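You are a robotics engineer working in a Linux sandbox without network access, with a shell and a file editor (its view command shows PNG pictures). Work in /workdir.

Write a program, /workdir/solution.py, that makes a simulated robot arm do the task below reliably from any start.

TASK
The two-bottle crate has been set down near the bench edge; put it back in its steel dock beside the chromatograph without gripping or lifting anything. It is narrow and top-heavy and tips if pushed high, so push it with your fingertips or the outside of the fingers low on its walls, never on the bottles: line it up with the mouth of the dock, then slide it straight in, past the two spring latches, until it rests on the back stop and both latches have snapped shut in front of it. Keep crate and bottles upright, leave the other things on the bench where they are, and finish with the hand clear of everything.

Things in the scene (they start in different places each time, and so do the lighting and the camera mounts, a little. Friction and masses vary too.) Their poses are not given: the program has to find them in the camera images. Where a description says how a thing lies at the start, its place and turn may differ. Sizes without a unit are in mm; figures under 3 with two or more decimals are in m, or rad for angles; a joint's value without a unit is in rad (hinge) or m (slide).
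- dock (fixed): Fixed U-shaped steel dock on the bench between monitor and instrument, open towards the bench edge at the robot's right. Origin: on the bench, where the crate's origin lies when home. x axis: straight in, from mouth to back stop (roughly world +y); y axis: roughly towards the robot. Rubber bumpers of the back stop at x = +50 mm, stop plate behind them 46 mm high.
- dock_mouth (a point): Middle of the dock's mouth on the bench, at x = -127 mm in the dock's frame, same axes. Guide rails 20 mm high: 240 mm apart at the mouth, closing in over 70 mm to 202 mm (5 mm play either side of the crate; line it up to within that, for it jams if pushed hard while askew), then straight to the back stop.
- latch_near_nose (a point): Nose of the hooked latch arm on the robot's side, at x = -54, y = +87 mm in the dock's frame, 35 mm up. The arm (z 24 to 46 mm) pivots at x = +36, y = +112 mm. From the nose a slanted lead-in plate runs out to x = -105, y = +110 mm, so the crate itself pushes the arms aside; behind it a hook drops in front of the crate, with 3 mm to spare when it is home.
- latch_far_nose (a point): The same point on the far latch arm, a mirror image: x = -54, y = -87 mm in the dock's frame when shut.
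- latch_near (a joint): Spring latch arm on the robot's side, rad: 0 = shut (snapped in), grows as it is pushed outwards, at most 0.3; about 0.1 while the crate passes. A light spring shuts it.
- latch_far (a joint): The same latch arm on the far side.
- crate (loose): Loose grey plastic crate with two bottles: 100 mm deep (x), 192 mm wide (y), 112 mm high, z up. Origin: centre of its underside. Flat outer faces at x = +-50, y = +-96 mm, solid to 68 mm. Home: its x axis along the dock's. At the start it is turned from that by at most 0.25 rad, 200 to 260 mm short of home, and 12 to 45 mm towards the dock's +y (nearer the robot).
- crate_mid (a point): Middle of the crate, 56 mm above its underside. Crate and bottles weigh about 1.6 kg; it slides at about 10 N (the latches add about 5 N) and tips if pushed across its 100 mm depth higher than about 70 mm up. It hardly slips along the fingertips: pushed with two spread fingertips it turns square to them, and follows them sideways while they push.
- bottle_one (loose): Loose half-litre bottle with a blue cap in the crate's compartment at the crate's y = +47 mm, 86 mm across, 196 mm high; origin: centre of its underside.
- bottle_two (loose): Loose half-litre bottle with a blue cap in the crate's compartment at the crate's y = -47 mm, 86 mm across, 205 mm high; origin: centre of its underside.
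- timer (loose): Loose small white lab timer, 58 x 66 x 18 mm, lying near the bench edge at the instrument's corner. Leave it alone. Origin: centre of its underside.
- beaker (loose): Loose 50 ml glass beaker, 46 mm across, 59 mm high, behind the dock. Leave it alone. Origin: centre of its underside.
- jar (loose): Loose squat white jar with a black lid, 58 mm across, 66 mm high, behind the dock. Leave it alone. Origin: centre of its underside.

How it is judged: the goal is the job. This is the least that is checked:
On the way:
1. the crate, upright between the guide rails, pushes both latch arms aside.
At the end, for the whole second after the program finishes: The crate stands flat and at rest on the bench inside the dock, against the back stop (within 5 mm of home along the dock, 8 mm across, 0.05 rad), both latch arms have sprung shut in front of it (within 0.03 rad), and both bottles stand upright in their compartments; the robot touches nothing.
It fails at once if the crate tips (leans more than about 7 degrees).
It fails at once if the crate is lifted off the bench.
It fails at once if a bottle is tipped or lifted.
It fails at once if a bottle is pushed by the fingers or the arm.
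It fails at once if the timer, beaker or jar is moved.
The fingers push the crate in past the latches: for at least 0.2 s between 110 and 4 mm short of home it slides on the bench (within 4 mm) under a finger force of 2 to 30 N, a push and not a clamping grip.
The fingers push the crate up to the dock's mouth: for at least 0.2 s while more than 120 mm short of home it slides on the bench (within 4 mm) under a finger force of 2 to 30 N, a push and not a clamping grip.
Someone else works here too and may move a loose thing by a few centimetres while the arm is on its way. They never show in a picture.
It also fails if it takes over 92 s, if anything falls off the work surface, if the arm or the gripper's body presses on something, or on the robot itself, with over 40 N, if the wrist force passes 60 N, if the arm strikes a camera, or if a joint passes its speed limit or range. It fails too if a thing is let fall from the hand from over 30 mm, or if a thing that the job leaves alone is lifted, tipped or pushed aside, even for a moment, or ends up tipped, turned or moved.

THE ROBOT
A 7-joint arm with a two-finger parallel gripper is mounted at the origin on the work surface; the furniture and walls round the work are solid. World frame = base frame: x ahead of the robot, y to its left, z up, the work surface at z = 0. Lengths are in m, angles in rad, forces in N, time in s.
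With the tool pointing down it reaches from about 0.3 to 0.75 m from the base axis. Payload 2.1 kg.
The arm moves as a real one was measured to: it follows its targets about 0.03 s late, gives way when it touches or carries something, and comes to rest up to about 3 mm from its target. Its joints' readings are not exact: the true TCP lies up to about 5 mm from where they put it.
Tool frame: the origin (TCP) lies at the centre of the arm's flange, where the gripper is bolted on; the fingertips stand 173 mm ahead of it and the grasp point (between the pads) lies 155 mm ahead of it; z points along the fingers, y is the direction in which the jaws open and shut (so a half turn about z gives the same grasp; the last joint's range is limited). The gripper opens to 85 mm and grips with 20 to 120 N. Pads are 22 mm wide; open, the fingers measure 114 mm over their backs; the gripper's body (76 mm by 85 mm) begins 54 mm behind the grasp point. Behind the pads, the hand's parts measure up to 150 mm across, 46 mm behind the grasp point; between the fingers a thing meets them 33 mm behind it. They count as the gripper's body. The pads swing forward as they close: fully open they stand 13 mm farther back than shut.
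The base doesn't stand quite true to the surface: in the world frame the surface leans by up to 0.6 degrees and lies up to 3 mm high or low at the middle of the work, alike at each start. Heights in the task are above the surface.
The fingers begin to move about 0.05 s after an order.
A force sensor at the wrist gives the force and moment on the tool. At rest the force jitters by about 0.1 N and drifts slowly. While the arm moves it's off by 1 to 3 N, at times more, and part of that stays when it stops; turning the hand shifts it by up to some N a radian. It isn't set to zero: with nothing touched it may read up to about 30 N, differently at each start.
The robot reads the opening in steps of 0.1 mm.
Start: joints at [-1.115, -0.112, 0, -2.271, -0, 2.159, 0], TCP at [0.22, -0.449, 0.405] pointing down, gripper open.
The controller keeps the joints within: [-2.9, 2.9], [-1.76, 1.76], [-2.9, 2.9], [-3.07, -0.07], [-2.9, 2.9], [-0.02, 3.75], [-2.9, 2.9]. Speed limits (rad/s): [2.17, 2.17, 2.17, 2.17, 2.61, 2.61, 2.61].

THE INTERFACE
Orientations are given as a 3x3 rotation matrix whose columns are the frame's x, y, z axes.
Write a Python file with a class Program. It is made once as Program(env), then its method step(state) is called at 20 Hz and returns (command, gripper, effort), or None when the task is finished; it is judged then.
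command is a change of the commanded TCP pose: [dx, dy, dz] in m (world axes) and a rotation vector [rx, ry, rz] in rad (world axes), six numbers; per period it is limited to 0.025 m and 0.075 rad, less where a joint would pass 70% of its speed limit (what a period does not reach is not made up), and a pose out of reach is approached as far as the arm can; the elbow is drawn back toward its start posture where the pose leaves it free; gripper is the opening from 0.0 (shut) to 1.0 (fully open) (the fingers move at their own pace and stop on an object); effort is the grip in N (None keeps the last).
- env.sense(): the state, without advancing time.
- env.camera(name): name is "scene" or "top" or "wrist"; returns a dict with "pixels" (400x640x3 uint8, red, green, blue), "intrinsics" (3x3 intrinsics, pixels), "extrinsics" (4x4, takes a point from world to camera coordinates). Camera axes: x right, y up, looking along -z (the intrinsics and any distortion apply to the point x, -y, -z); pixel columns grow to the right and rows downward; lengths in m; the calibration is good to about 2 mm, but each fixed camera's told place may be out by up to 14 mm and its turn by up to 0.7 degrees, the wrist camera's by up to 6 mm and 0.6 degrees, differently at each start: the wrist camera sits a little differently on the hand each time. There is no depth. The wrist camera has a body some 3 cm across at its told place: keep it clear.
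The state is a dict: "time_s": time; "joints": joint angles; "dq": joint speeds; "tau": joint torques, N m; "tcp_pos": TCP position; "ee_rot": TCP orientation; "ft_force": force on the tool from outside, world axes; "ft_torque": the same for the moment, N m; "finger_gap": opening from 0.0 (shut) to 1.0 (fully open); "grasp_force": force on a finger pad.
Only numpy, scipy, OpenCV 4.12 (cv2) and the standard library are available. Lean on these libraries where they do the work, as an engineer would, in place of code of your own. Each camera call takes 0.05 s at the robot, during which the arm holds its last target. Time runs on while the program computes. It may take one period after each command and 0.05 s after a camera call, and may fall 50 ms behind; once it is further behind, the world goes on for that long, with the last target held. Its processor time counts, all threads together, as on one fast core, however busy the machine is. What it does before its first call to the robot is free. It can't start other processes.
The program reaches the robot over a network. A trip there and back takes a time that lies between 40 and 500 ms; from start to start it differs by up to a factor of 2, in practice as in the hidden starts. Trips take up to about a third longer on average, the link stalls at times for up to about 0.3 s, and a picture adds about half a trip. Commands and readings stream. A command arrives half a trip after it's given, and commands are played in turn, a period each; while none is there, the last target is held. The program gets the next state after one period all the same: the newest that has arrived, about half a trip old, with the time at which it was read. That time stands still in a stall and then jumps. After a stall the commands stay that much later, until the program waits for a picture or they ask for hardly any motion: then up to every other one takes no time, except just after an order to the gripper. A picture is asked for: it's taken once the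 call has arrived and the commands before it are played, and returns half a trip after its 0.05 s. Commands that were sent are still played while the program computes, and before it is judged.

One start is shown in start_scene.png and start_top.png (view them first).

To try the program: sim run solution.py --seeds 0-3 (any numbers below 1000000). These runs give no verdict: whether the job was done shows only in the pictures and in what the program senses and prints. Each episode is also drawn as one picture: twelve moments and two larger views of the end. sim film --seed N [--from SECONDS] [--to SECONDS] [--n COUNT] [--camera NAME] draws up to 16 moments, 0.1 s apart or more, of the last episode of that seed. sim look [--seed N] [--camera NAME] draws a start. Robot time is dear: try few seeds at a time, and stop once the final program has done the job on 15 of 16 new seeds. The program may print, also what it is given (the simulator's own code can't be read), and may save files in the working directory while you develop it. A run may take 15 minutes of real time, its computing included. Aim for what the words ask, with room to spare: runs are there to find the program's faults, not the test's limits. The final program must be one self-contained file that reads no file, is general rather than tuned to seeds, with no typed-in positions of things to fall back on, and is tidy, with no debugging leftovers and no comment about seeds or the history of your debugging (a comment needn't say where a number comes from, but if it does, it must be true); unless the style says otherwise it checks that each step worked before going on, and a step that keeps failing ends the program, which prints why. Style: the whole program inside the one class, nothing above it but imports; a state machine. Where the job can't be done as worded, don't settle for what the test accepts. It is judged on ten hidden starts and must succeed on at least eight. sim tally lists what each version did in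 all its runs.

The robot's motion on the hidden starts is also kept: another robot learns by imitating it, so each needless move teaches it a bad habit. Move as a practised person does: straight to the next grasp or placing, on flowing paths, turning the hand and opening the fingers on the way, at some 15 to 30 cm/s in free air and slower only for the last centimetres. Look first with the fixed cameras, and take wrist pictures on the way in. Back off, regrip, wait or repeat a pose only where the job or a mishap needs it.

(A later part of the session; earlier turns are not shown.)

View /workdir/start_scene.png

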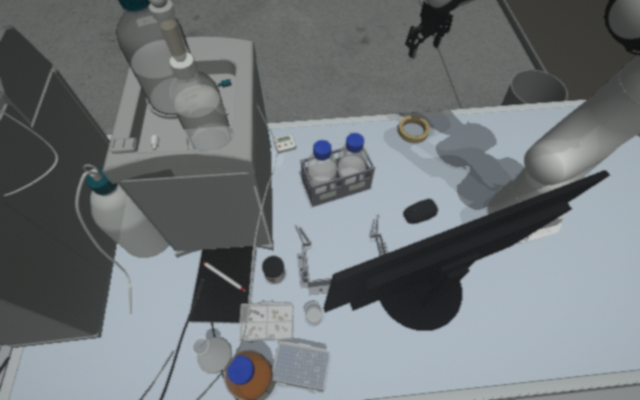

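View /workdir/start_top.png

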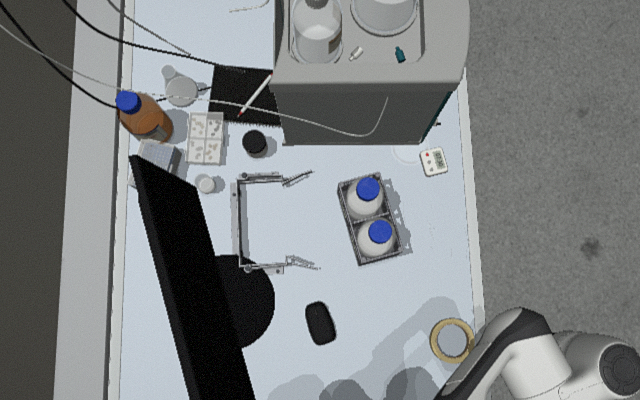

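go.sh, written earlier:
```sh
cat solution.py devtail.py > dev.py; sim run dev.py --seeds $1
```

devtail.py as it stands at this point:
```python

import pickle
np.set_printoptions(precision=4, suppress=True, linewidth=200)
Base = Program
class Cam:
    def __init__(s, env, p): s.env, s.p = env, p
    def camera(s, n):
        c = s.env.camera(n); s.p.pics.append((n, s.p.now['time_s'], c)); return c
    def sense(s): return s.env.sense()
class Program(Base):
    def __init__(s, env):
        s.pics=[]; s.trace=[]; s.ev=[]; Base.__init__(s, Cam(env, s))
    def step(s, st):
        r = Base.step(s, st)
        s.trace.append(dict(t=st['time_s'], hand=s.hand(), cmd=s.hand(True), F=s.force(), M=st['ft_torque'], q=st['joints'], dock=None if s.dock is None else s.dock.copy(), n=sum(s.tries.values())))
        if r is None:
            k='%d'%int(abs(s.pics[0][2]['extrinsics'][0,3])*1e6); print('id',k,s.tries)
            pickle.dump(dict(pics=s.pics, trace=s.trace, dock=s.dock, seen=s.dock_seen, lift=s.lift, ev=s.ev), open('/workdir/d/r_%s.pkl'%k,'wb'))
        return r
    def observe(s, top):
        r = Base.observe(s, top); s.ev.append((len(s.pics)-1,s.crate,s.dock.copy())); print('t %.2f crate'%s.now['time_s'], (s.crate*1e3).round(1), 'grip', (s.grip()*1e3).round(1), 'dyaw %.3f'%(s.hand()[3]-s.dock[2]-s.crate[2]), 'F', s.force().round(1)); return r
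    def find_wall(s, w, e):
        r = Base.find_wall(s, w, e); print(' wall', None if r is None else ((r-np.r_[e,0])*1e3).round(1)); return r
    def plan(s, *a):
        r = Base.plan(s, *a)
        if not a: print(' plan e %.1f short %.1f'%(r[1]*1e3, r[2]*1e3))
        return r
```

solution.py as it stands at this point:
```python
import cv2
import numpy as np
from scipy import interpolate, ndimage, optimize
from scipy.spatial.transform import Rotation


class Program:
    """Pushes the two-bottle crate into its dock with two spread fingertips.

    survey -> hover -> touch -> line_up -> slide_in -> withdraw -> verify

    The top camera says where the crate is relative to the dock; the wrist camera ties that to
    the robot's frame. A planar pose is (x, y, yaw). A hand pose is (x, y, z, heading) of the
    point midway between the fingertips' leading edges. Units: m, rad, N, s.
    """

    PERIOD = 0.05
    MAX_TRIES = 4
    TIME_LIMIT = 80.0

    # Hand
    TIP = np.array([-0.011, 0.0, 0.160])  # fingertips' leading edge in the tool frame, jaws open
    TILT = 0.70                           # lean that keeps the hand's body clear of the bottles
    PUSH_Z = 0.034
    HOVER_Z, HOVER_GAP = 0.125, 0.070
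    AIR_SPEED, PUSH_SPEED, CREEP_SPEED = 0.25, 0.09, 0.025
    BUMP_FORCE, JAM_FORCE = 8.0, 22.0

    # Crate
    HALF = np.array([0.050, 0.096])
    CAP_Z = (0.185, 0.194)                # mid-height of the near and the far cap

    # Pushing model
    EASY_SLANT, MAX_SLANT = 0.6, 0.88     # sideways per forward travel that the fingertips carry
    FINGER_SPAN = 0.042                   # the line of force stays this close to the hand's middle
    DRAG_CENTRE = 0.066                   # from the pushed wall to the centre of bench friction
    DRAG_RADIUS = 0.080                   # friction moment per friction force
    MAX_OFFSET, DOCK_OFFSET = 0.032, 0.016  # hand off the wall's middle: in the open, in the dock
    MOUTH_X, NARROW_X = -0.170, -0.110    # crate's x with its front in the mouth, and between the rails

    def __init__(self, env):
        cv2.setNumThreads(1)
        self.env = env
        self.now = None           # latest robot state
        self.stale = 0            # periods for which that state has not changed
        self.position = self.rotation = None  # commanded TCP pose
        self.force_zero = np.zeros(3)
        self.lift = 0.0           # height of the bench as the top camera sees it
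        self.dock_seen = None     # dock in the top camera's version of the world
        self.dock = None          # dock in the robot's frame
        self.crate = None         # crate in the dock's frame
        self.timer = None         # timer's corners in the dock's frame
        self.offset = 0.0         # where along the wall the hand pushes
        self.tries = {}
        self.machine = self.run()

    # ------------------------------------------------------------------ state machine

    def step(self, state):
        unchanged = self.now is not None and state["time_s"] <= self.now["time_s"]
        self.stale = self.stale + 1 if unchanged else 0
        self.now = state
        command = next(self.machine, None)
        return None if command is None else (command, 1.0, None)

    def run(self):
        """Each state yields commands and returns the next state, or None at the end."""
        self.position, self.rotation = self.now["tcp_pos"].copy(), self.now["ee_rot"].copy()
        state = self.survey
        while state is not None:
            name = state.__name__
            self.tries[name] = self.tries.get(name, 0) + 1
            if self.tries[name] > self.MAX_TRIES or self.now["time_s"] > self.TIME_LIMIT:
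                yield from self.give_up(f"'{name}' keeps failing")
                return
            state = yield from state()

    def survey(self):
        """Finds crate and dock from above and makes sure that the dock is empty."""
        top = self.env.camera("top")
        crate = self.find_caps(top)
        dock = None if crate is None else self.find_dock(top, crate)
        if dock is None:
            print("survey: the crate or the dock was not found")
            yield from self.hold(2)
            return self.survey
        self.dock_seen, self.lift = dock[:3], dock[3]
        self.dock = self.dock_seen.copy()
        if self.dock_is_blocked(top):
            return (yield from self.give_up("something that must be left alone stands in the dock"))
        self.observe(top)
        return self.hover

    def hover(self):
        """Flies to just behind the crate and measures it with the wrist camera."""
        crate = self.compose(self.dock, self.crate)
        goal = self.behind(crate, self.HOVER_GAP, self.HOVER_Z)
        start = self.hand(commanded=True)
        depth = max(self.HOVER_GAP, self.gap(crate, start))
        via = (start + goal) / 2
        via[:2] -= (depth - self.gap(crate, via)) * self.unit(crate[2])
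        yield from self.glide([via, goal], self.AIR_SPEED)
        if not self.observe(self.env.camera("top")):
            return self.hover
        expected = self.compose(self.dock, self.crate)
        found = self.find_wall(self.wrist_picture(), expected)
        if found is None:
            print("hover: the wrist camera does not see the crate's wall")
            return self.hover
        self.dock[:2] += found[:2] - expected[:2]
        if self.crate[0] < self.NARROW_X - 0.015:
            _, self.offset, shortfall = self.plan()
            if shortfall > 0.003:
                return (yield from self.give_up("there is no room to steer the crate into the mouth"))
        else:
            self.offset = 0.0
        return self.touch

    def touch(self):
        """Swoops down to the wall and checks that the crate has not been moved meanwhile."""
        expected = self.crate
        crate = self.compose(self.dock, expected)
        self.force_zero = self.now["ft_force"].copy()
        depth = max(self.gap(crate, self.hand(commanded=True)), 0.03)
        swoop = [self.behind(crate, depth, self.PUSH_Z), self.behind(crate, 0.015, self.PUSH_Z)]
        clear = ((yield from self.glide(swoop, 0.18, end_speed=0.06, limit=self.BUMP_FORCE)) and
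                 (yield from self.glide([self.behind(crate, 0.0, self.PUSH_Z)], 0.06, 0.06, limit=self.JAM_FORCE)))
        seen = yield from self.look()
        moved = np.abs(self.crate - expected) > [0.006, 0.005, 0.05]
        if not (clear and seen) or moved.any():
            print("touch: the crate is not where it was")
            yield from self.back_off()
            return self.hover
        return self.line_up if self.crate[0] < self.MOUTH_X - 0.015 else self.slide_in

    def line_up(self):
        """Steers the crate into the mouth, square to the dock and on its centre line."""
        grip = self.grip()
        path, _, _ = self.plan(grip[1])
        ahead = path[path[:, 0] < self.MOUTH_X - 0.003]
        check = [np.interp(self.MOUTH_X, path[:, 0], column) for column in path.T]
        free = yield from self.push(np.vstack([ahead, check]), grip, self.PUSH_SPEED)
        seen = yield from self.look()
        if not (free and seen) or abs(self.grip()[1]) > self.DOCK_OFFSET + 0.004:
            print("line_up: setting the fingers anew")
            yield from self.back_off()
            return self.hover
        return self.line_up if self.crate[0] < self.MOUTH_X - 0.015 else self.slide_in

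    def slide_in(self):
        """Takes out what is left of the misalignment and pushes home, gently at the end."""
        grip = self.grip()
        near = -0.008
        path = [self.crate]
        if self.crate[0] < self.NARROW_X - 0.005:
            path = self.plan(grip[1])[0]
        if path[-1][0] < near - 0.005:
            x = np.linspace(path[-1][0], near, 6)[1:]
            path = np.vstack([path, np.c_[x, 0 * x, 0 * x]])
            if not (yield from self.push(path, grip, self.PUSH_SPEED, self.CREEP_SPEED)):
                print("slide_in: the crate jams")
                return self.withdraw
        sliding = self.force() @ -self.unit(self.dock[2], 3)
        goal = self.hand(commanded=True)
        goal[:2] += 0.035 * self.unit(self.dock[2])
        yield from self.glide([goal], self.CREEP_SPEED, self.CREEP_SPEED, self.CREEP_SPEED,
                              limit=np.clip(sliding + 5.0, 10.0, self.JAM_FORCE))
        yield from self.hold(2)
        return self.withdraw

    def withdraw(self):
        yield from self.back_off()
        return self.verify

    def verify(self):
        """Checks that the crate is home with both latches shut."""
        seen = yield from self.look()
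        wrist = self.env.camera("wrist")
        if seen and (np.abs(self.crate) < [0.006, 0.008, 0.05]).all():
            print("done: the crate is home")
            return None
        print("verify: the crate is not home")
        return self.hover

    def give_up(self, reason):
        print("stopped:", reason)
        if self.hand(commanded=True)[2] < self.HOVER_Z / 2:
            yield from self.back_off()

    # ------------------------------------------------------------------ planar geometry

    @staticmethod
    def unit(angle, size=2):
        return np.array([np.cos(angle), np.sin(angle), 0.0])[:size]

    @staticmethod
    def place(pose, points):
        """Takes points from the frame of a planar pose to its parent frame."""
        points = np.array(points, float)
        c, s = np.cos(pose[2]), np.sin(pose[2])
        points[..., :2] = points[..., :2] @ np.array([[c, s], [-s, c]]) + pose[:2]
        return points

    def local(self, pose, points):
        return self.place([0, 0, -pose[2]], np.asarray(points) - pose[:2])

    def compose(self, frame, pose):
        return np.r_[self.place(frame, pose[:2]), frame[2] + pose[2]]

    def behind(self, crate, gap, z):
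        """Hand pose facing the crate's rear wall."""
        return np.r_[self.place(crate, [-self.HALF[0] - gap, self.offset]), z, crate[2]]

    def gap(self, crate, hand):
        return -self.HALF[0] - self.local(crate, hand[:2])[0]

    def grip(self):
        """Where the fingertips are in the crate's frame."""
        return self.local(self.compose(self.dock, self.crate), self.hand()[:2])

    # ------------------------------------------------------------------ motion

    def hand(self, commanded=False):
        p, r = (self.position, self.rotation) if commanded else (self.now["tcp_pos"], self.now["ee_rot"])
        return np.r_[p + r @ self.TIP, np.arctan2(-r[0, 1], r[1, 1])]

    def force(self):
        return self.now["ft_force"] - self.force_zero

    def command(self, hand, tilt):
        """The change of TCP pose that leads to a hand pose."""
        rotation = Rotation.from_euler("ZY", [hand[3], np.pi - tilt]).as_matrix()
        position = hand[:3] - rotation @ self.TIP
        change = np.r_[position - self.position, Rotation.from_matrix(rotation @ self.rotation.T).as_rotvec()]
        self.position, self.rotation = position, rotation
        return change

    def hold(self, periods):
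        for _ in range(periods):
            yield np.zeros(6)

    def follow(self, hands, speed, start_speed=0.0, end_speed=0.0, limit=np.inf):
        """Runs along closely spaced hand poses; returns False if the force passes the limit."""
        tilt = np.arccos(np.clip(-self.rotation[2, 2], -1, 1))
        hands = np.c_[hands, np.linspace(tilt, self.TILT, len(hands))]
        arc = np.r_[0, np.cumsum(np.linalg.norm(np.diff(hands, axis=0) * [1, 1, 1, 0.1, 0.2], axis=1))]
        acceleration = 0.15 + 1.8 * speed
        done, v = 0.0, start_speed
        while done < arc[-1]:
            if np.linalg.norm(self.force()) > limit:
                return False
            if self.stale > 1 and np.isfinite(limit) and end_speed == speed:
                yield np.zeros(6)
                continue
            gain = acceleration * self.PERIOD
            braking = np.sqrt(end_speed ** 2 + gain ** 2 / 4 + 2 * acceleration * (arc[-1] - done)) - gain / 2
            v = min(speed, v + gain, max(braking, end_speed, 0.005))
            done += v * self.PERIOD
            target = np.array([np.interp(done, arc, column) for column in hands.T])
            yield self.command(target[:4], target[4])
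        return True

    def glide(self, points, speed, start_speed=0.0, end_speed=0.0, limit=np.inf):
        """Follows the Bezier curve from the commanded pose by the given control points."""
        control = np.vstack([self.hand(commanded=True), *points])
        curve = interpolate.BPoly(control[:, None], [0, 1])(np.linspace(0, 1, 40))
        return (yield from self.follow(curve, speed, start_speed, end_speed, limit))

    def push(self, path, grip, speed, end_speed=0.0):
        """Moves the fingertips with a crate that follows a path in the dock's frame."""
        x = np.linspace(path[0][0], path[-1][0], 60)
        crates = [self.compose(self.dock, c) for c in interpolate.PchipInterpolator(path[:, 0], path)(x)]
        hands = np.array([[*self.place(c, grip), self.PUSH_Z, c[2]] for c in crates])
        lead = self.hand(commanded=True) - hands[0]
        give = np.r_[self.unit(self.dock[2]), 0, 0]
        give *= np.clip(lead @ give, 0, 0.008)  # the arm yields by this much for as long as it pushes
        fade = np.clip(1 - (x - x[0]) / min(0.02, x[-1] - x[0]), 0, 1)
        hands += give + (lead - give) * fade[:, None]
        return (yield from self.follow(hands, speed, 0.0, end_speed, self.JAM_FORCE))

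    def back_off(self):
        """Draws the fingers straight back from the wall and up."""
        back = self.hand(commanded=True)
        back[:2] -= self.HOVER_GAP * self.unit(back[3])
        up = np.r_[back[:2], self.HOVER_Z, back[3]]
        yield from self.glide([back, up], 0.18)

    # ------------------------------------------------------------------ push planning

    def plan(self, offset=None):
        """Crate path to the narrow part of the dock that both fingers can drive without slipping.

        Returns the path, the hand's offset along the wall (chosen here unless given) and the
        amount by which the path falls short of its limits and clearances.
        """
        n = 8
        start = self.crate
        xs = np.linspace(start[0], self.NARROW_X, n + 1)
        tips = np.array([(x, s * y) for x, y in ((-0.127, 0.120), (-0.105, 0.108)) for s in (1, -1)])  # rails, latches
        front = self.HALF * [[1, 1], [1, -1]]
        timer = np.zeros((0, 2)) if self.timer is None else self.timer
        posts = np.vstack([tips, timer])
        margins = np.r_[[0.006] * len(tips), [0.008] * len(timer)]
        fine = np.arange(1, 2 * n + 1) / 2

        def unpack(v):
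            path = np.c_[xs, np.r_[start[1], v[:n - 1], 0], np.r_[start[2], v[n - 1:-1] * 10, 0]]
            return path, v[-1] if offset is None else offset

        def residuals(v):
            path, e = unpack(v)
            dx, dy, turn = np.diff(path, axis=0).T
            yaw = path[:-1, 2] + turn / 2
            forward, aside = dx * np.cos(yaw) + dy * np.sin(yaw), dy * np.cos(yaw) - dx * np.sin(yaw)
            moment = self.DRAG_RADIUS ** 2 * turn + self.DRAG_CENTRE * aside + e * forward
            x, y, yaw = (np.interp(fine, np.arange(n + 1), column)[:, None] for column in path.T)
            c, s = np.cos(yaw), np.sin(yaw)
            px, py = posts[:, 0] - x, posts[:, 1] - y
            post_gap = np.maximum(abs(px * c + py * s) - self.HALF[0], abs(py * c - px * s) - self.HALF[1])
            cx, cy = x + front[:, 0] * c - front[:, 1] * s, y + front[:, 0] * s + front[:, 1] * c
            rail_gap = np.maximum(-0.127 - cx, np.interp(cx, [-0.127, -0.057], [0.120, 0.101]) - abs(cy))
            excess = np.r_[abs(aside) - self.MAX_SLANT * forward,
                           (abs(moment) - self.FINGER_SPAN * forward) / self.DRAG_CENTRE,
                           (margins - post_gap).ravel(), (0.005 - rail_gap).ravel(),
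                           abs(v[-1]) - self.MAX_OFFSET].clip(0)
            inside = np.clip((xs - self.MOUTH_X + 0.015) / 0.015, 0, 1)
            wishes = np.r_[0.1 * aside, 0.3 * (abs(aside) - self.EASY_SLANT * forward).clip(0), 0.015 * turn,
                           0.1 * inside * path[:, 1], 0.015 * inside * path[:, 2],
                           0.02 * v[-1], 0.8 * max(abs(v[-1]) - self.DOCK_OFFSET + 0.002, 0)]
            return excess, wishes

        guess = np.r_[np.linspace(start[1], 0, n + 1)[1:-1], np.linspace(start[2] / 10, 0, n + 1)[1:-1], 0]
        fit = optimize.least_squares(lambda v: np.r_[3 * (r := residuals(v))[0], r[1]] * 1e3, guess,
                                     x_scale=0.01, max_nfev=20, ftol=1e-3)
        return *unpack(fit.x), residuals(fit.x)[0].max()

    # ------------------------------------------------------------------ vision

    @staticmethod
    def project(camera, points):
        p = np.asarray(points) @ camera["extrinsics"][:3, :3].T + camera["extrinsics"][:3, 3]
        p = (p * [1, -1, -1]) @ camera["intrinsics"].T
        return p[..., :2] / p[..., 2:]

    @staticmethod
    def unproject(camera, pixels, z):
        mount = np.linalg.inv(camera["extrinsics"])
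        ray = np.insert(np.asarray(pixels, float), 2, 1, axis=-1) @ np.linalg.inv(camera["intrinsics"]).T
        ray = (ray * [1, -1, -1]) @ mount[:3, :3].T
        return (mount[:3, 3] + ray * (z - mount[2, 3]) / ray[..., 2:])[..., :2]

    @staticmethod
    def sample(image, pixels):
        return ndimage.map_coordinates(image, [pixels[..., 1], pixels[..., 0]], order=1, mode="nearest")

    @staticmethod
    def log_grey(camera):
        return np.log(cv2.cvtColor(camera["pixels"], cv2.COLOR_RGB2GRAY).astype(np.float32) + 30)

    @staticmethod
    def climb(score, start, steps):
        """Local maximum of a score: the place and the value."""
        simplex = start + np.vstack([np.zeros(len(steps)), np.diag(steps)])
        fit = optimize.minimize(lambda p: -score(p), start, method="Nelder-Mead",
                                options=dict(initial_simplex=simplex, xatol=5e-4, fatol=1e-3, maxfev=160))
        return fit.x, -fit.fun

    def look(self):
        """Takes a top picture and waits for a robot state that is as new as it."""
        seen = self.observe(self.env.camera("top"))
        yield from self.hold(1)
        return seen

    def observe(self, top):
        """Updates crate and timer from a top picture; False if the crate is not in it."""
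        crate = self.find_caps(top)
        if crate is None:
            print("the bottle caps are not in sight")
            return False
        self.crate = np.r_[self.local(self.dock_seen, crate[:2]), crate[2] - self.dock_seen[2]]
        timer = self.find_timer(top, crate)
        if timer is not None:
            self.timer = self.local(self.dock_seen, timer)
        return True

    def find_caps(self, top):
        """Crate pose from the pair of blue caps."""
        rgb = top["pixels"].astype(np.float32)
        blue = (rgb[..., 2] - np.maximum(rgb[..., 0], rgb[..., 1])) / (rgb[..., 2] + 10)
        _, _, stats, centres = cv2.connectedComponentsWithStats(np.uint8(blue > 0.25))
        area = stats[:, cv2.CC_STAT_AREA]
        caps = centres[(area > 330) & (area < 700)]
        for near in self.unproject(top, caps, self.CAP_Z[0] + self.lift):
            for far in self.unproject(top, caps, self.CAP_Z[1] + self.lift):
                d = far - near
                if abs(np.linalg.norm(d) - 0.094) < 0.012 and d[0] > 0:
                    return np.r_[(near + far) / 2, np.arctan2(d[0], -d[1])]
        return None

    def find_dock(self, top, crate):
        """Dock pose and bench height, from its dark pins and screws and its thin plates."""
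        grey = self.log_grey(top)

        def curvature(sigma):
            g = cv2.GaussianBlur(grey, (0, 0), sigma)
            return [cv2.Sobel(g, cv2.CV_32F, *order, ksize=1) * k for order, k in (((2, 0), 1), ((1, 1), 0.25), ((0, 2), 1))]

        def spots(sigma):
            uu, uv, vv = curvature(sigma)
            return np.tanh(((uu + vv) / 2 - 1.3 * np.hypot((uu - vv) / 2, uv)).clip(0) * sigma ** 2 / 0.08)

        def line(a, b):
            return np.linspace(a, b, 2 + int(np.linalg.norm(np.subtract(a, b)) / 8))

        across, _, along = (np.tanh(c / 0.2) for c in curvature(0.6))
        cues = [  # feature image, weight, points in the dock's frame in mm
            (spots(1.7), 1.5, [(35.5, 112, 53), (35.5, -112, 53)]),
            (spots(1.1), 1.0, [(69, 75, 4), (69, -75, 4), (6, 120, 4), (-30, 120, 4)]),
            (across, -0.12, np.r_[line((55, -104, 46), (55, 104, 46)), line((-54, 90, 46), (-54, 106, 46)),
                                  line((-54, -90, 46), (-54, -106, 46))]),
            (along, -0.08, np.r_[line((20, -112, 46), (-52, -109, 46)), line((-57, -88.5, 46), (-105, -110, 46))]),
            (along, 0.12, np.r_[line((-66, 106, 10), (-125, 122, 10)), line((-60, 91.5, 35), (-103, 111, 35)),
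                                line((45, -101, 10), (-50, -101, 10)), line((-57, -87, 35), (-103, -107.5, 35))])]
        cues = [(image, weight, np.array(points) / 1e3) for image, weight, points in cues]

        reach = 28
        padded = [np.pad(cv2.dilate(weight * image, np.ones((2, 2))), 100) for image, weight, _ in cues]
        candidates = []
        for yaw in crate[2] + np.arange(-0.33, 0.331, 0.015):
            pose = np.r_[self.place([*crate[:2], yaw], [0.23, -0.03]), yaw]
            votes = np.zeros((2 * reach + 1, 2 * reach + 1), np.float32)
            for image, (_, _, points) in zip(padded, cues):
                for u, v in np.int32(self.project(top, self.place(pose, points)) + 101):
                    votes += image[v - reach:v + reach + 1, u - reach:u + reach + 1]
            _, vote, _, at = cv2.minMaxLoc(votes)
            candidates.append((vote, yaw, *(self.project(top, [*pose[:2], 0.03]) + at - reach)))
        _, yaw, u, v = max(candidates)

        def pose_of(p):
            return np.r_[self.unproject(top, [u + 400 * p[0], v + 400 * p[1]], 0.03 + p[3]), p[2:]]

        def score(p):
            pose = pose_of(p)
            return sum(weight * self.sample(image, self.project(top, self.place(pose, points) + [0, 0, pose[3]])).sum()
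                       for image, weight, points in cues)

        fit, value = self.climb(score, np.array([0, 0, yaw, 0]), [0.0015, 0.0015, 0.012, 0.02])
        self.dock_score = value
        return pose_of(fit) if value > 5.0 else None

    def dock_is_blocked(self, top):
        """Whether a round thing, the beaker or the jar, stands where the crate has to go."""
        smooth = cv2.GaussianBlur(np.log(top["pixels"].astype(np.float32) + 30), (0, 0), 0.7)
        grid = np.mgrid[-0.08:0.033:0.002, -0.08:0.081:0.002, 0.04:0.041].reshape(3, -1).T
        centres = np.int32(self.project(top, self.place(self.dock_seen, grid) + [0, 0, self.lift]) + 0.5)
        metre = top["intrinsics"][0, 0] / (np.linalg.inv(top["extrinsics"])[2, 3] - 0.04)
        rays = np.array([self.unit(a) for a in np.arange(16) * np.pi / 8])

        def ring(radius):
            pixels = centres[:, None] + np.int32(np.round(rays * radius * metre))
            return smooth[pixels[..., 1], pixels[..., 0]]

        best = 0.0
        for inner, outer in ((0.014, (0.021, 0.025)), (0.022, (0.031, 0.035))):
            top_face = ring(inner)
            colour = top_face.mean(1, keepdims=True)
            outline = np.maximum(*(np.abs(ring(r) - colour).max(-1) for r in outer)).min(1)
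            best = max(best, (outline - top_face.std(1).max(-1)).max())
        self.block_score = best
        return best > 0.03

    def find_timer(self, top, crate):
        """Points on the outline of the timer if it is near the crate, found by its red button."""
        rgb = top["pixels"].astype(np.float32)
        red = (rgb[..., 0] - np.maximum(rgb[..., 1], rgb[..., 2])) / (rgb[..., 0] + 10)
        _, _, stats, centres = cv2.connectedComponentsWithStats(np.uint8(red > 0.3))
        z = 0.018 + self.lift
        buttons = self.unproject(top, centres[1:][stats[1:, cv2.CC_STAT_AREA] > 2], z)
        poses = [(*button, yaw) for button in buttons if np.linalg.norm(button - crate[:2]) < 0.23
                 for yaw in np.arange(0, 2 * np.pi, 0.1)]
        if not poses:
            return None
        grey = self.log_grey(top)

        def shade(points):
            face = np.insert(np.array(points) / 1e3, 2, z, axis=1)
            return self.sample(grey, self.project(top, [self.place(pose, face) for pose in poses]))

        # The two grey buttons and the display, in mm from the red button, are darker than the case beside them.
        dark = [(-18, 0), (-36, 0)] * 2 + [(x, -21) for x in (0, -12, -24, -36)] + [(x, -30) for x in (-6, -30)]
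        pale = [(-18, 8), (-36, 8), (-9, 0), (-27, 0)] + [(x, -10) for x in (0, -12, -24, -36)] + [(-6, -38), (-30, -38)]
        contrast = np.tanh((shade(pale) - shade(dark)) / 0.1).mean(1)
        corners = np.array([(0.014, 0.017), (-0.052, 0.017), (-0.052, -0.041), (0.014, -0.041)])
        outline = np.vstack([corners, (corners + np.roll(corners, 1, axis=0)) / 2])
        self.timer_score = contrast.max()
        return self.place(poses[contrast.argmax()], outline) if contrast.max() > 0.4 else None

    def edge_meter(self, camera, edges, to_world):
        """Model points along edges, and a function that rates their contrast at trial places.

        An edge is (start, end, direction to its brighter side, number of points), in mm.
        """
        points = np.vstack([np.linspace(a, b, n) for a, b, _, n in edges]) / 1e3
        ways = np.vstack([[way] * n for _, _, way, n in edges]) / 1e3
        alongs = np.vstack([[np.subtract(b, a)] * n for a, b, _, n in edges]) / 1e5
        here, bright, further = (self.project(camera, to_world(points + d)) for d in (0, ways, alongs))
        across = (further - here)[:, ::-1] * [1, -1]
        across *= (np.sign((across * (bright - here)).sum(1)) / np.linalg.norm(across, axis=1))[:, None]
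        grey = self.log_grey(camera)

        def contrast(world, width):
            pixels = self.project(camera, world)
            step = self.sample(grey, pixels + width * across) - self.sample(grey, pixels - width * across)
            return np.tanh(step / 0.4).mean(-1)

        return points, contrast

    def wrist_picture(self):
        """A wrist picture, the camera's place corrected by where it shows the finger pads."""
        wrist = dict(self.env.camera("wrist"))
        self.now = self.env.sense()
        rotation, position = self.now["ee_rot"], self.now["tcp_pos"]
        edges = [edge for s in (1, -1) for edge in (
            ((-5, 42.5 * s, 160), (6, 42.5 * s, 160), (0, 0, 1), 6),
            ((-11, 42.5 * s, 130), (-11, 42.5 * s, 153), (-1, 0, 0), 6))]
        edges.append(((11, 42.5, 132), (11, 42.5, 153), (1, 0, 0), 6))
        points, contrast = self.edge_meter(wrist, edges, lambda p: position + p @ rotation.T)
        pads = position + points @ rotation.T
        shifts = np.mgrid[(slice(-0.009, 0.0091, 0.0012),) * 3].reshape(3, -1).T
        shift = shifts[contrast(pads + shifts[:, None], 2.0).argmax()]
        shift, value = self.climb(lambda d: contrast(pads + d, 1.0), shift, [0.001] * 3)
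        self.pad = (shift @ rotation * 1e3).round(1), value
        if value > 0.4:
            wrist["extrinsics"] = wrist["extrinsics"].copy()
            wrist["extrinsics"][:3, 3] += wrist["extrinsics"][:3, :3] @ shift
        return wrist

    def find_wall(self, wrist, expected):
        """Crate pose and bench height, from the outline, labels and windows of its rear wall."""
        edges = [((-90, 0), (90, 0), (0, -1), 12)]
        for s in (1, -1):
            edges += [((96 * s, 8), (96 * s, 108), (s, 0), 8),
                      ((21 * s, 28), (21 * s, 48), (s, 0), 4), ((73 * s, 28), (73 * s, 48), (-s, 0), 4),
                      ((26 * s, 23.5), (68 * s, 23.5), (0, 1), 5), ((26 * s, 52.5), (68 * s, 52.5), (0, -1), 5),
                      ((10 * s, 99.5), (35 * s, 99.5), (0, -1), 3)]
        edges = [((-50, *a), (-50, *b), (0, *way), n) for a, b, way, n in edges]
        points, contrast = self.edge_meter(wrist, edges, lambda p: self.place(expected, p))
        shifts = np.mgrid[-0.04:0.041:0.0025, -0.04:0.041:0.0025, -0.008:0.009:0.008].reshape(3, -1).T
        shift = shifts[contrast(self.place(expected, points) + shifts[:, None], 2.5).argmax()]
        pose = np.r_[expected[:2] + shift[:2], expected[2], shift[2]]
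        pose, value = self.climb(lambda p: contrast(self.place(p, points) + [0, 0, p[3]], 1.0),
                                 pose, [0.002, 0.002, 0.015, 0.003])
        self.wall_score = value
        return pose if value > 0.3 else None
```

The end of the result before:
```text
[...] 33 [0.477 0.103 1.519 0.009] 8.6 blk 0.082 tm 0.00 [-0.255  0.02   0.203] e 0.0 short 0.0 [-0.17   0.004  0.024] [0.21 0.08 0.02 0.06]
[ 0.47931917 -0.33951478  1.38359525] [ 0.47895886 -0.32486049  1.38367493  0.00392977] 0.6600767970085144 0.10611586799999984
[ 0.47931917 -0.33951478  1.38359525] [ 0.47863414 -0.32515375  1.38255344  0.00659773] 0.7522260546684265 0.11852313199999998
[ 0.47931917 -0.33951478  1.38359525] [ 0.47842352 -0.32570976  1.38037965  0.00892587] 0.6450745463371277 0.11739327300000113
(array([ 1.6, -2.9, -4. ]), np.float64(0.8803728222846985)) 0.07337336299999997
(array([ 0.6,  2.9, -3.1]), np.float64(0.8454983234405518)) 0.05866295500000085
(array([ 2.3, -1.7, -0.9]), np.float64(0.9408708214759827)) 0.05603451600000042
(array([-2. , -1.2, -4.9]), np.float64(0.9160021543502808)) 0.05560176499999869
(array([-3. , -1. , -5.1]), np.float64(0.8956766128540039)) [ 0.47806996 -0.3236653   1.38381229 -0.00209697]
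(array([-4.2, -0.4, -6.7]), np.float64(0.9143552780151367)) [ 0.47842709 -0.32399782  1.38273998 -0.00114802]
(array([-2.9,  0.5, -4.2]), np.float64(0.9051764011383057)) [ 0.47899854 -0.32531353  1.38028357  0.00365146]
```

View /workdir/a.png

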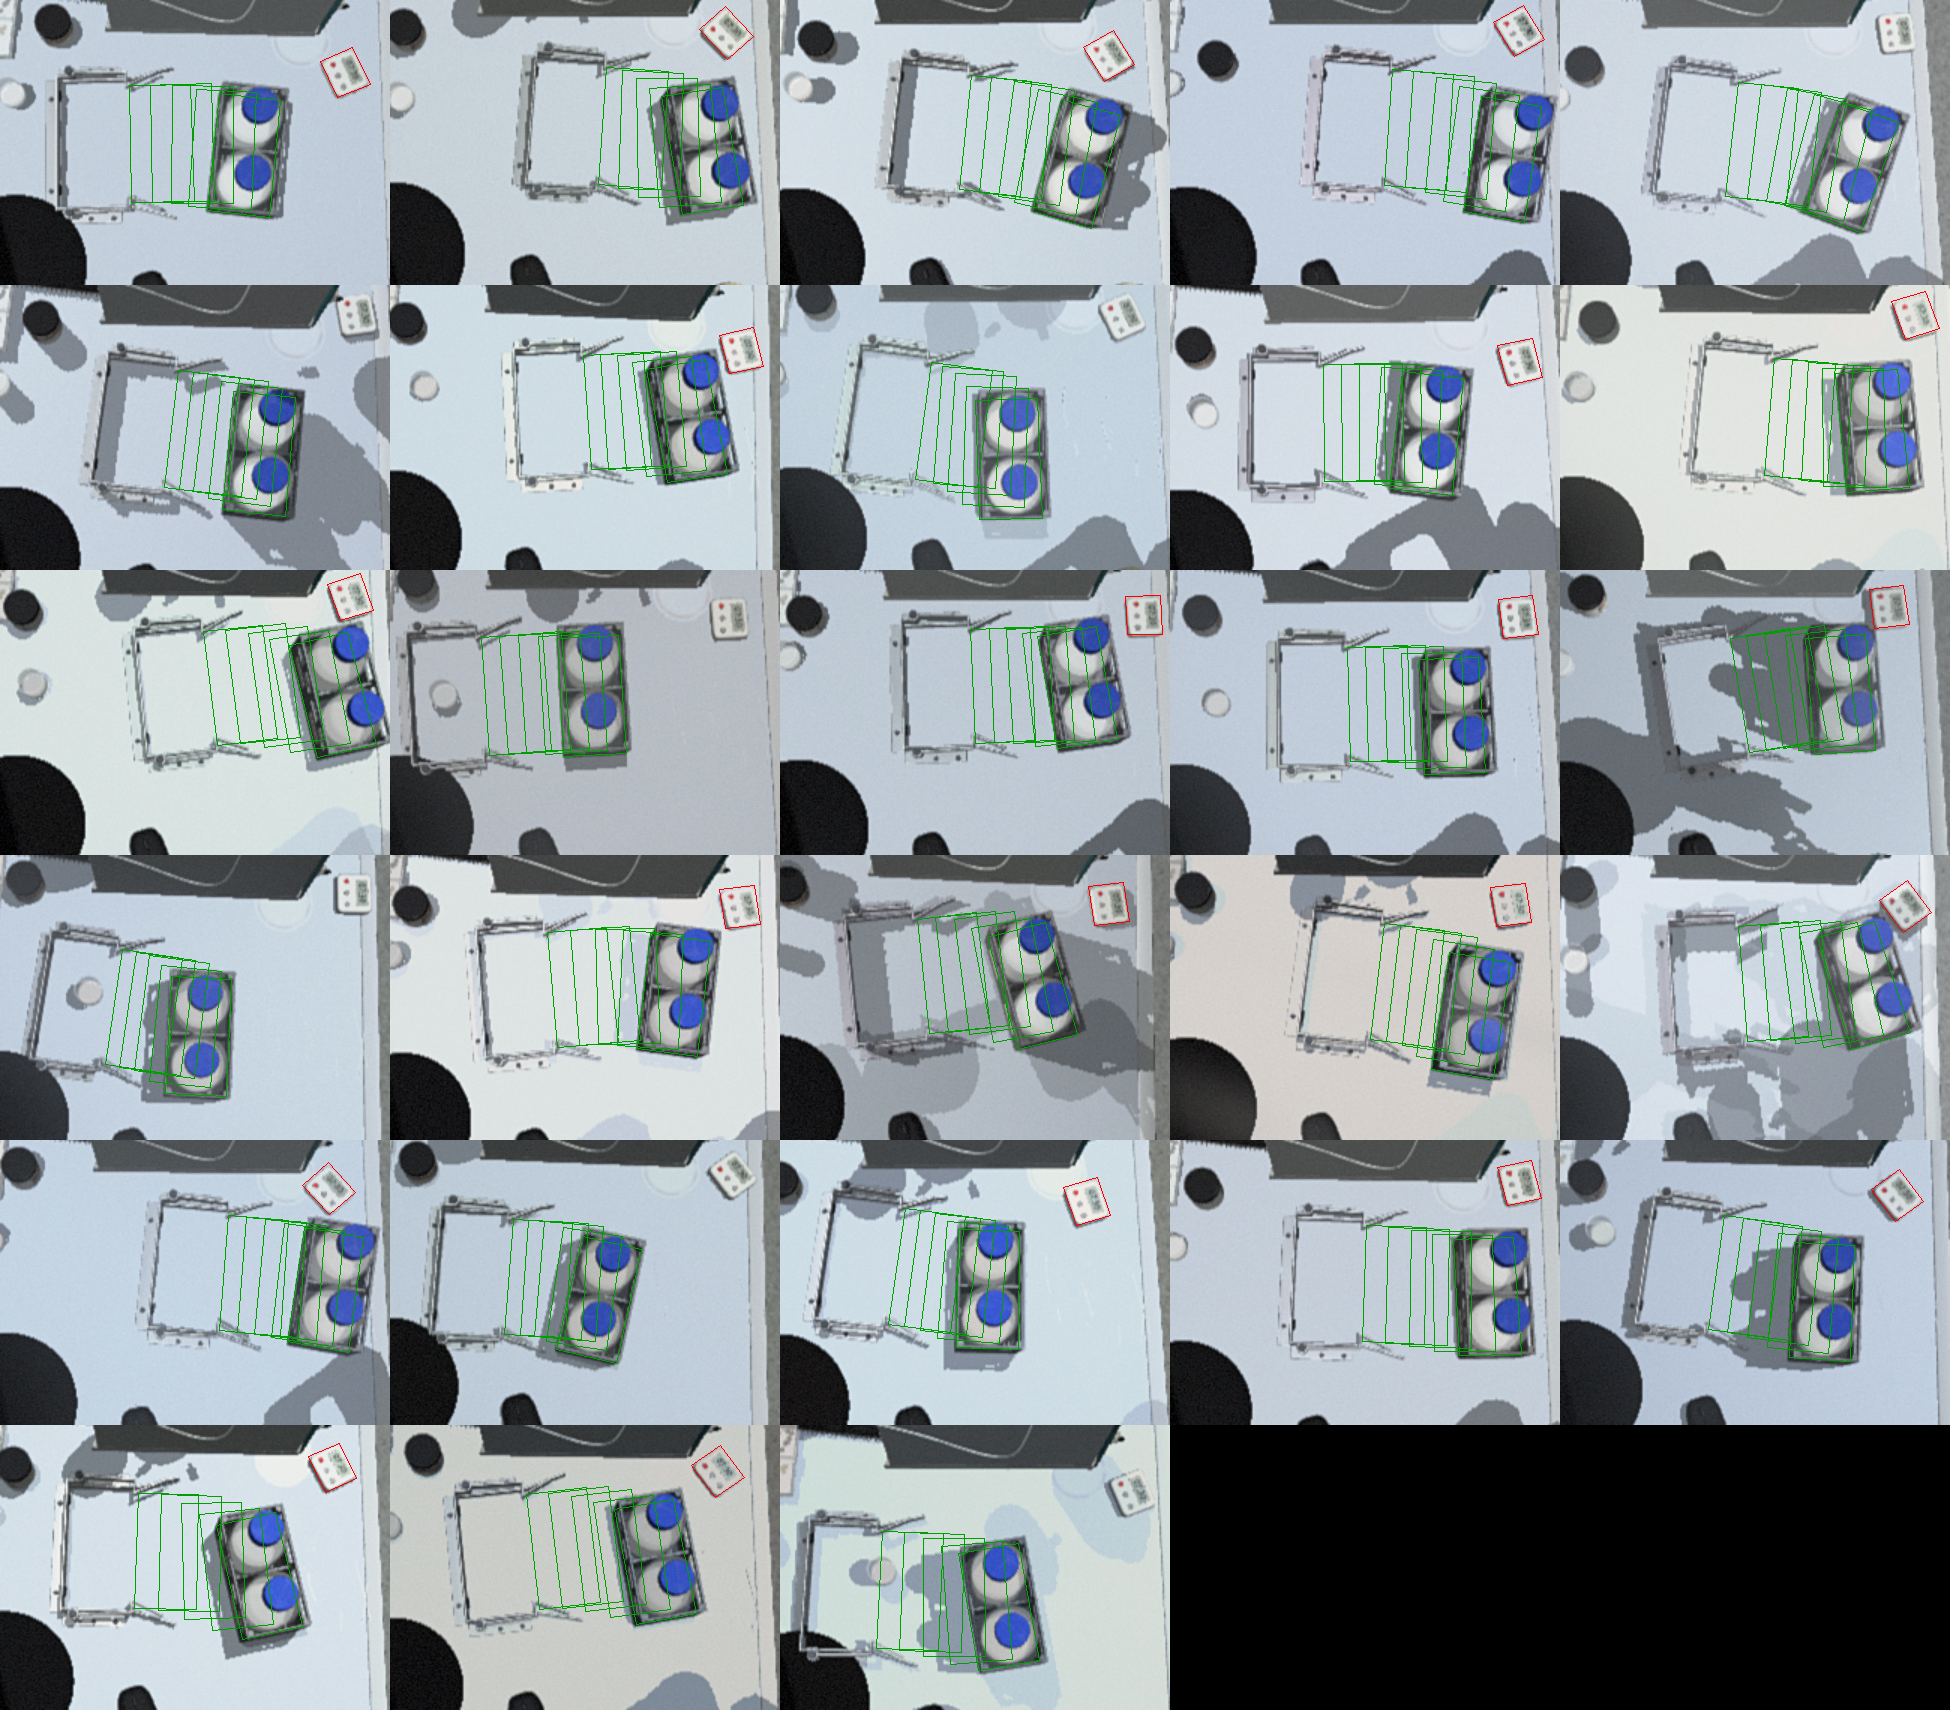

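```bash
cd /workdir; cat ed1.py > ed.py; cat >> ed.py <<'E'
rep('''            outline = np.maximum(*(np.abs(ring(r) - colour).max(-1) for r in outer)).min(1)
            best = max(best, (outline - top_face.std(1).max(-1)).max())
''','''            around = np.array([ring(r) for r in outer]) - colour
            outline = np.abs(around).max((0, 3)).min(1)
            darkness = around.mean(3).max((0, 2))
            shadow = (darkness > 0.2) & (darkness < 0.75)
            best = max(best, (outline - top_face.std(1).max(-1))[~shadow].max(initial=0))
''')
rep("best > 0.03","best > 0.04")
open('solution.py','w').write(s)
E
python3 ed.py; OMP_NUM_THREADS=1 python3 t3.py | grep -o '^[0-9]* \|blk [0-9.-]*' | tr '\n' ' '; sed -i "s/.round(1)); return r\n    def plan//; s/((r-np.r_\[e,0\])\*1e3).round(1))/((r-np.r_[e,0])*1e3).round(1), '%.2f'%s.wall_score, 'pad', s.pad[0], '%.2f'%s.pad[1])/" devtail.py; echo; sh go.sh 13,1,20,25
```

```text
0  blk 0.002 1  blk 0.001 2  blk 0.002 3  blk 0.001 10  blk 0.002 11  blk 0.010 12  blk 0.001 13  blk 0.002 14  blk 0.002 15  blk 0.001 16  blk 0.001 17  blk 0.068 18  blk 0.002 19  blk 0.001 20  blk 0.002 21  blk 0.079 22  blk 0.001 23  blk 0.005 24  blk 0.002 25  blk 0.004 26  blk 0.002 27  blk 0.002 28  blk 0.011 29  blk 0.002 30  blk 0.002 31  blk 0.001 32  blk 0.002 33  blk 0.082 
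seed 13: ran (11.29 s, 0.07 s of it while the program computed)
  peaks (forces smoothed over 0.04 s; joint_speed as a share of its limit): {'wrist_N': 18.64, 'joint_speed': 0.32}
  printed:
    t 0.00 crate [-207.4   43.7  160.4] grip [-289.9  243.4] dyaw 0.452 F [-1.5 12.1  3.4]
    t 1.99 crate [-207.4   43.7  159.8] grip [-126.1    4.7] dyaw 0.011 F [-0.1 11.   2.1]
     wall [-8.7 -4.8  7.   3.8] 0.62 pad [-1.5 -3.9 -4.4] 0.88
     plan e 18.0 short 0.9
    t 3.88 crate [-207.4   43.7  160.9] grip [-56.8  18.5] dyaw -0.001 F [-0.7 -0.4 -1.2]
    t 4.93 crate [-173.6   20.8  124.2] grip [-52.4  19.8] dyaw 0.002 F [-2.9 -2.4 -0.7]
    t 9.32 crate [-0.8 -1.3 -4.9] grip [-106.2   15.8] dyaw 0.002 F [-0.6 -0.8  0.5]
    done: the crate is home
    id 29847 {'survey': 1, 'hover': 1, 'touch': 1, 'line_up': 1, 'slide_in': 1, 'withdraw': 1, 'verify': 1}
seed 1: ran (10.77 s, 0.16 s of it while the program computed)
  peaks (forces smoothed over 0.04 s; joint_speed as a share of its limit): {'wrist_N': 13.48, 'joint_speed': 0.62}
  printed:
    t 0.00 crate [-222.6   28.8  225.9] grip [-114.5  273.7] dyaw 0.324 F [ 0.7 -5.2 -2.3]
    t 1.90 crate [-222.6   28.8  226. ] grip [-118.9    6.4] dyaw 0.006 F [ 1.8 -5.1 -2.6]
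     wall [  9.5 -13.   10.1   1.5] 0.67 pad [ 0.7  2.8 -3.3] 0.88
     plan e 6.8 short 0.0
    t 3.67 crate [-222.4   28.7  225.3] grip [-54.3   7.1] dyaw 0.000 F [-0.5  0.2 -1.1]
    t 4.83 crate [-173.5   14.    94.9] grip [-52.2   7.8] dyaw 0.000 F [-1.4 -2.3  0.6]
    t 8.98 crate [-2.1 -1.3 -2.4] grip [-108.2    6.6] dyaw -0.000 F [-0.4 -0.4  0.6]
    done: the crate is home
    id 40555 {'survey': 1, 'hover': 1, 'touch': 1, 'line_up': 1, 'slide_in': 1, 'withdraw': 1, 'verify': 1}
seed 20: ran (12.06 s, 0.17 s of it while the program computed)
  peaks (forces smoothed over 0.04 s; joint_speed as a share of its limit): {'wrist_N': 16.75, 'joint_speed': 0.7}
  printed:
    t 0.00 crate [-219.9   24.2 -105. ] grip [-150.   330.9] dyaw 0.408 F [ 6.  -1.4  1. ]
    t 2.14 crate [-219.7   24.5 -101.2] grip [-121.9   22.1] dyaw 0.020 F [ 8.  -1.3  1.6]
     wall [  2.7  14.6 -12.8   3.9] 0.67 pad [-1.2 -0.9 -2.5] 0.75
     plan e 0.0 short 0.0
    t 4.33 crate [-219.4   24.3 -102.4] grip [-58.6   1.2] dyaw 0.002 F [-0.4 -0.7 -1.2]
    t 5.59 crate [-174.2    6.6   -9. ] grip [-54.6   2.5] dyaw -0.021 F [-1.4 -4.7  0.2]
    t 10.04 crate [0.4 1.6 3.1] grip [-105.   -1.] dyaw -0.004 F [ 0.7 -0.1  0.1]
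    done: the crate is home
    id 76201 {'survey': 1, 'hover': 1, 'touch': 1, 'line_up': 1, 'slide_in': 1, 'withdraw': 1, 'verify': 1}
seed 25: ran (17.95 s, 0.27 s of it while the program computed)
  peaks (forces smoothed over 0.04 s; joint_speed as a share of its limit): {'wrist_N': 6.09, 'joint_speed': 0.78}
  printed:
    t 0.00 crate [-254.3   17.1  207.3] grip [-39.4 336. ] dyaw 0.152 F [ 0.6 -4.4  0. ]
    t 2.20 crate [-254.3   17.   207.3] grip [-107.3   54.5] dyaw 0.022 F [ 1.9 -3.1 -0. ]
     wall [7.7 6.8 1.  1.5] 0.69 pad [ 1.3  2.8 -4.5] 0.94
     plan e 0.0 short 0.0
    t 4.06 crate [-237.7   21.8  198.5] grip [-58.9  45.1] dyaw 0.020 F [ 1.9 -4.1  0.1]
    touch: the crate is not where it was
    t 5.78 crate [-236.8   21.9  196.8] grip [-117.6   43.5] dyaw 0.029 F [-0.5 -0.6  0.3]
     wall [ 1.1 -0.4 -2.1  1.2] 0.70 pad [ 0.6  3.  -3.3] 0.93
     plan e 2.9 short 0.0
    t 7.67 crate [-223.7   24.4  194.3] grip [-63.8  48.3] dyaw 0.027 F [ 0.5 -6.5  1.9]
    touch: the crate is not where it was
    t 9.49 crate [-223.7   24.3  192.6] grip [-119.5   46.5] dyaw 0.029 F [0.3 0.5 0.4]
     wall [-0.4  0.3 -0.5  0.9] 0.70 pad [ 0.5  2.3 -4.2] 0.94
     plan e 11.2 short 0.0
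    t 11.51 crate [-211.    27.1  166.6] grip [-60.1  54.3] dyaw 0.047 F [ 1.8 -6.1  2.3]
    touch: the crate is not where it was
    t 13.22 crate [-210.8   27.   168.3] grip [-117.4   54.8] dyaw 0.035 F [ 0.9 -0.8  0.3]
     wall [ 1.  -0.  -3.7  1.6] 0.70 pad [ 0.9  2.7 -2.8] 0.93
     plan e 3.0 short 0.0
    t 15.07 crate [-199.4   29.6  154.9] grip [-60.5  46.5] dyaw 0.034 F [ 2.8 -5.4  0.7]
    touch: the crate is not where it was
    stopped: 'hover' keeps failing
    id 87007 {'survey': 1, 'hover': 5, 'touch': 4}
seed 1 drawn, picture: /workdir/pics/film_12_1.png
seed 13 drawn, picture: /workdir/pics/film_12_13.png
seed 20 drawn, picture: /workdir/pics/film_12_20.png
seed 25 drawn, picture: /workdir/pics/film_12_25.png
4 run
```

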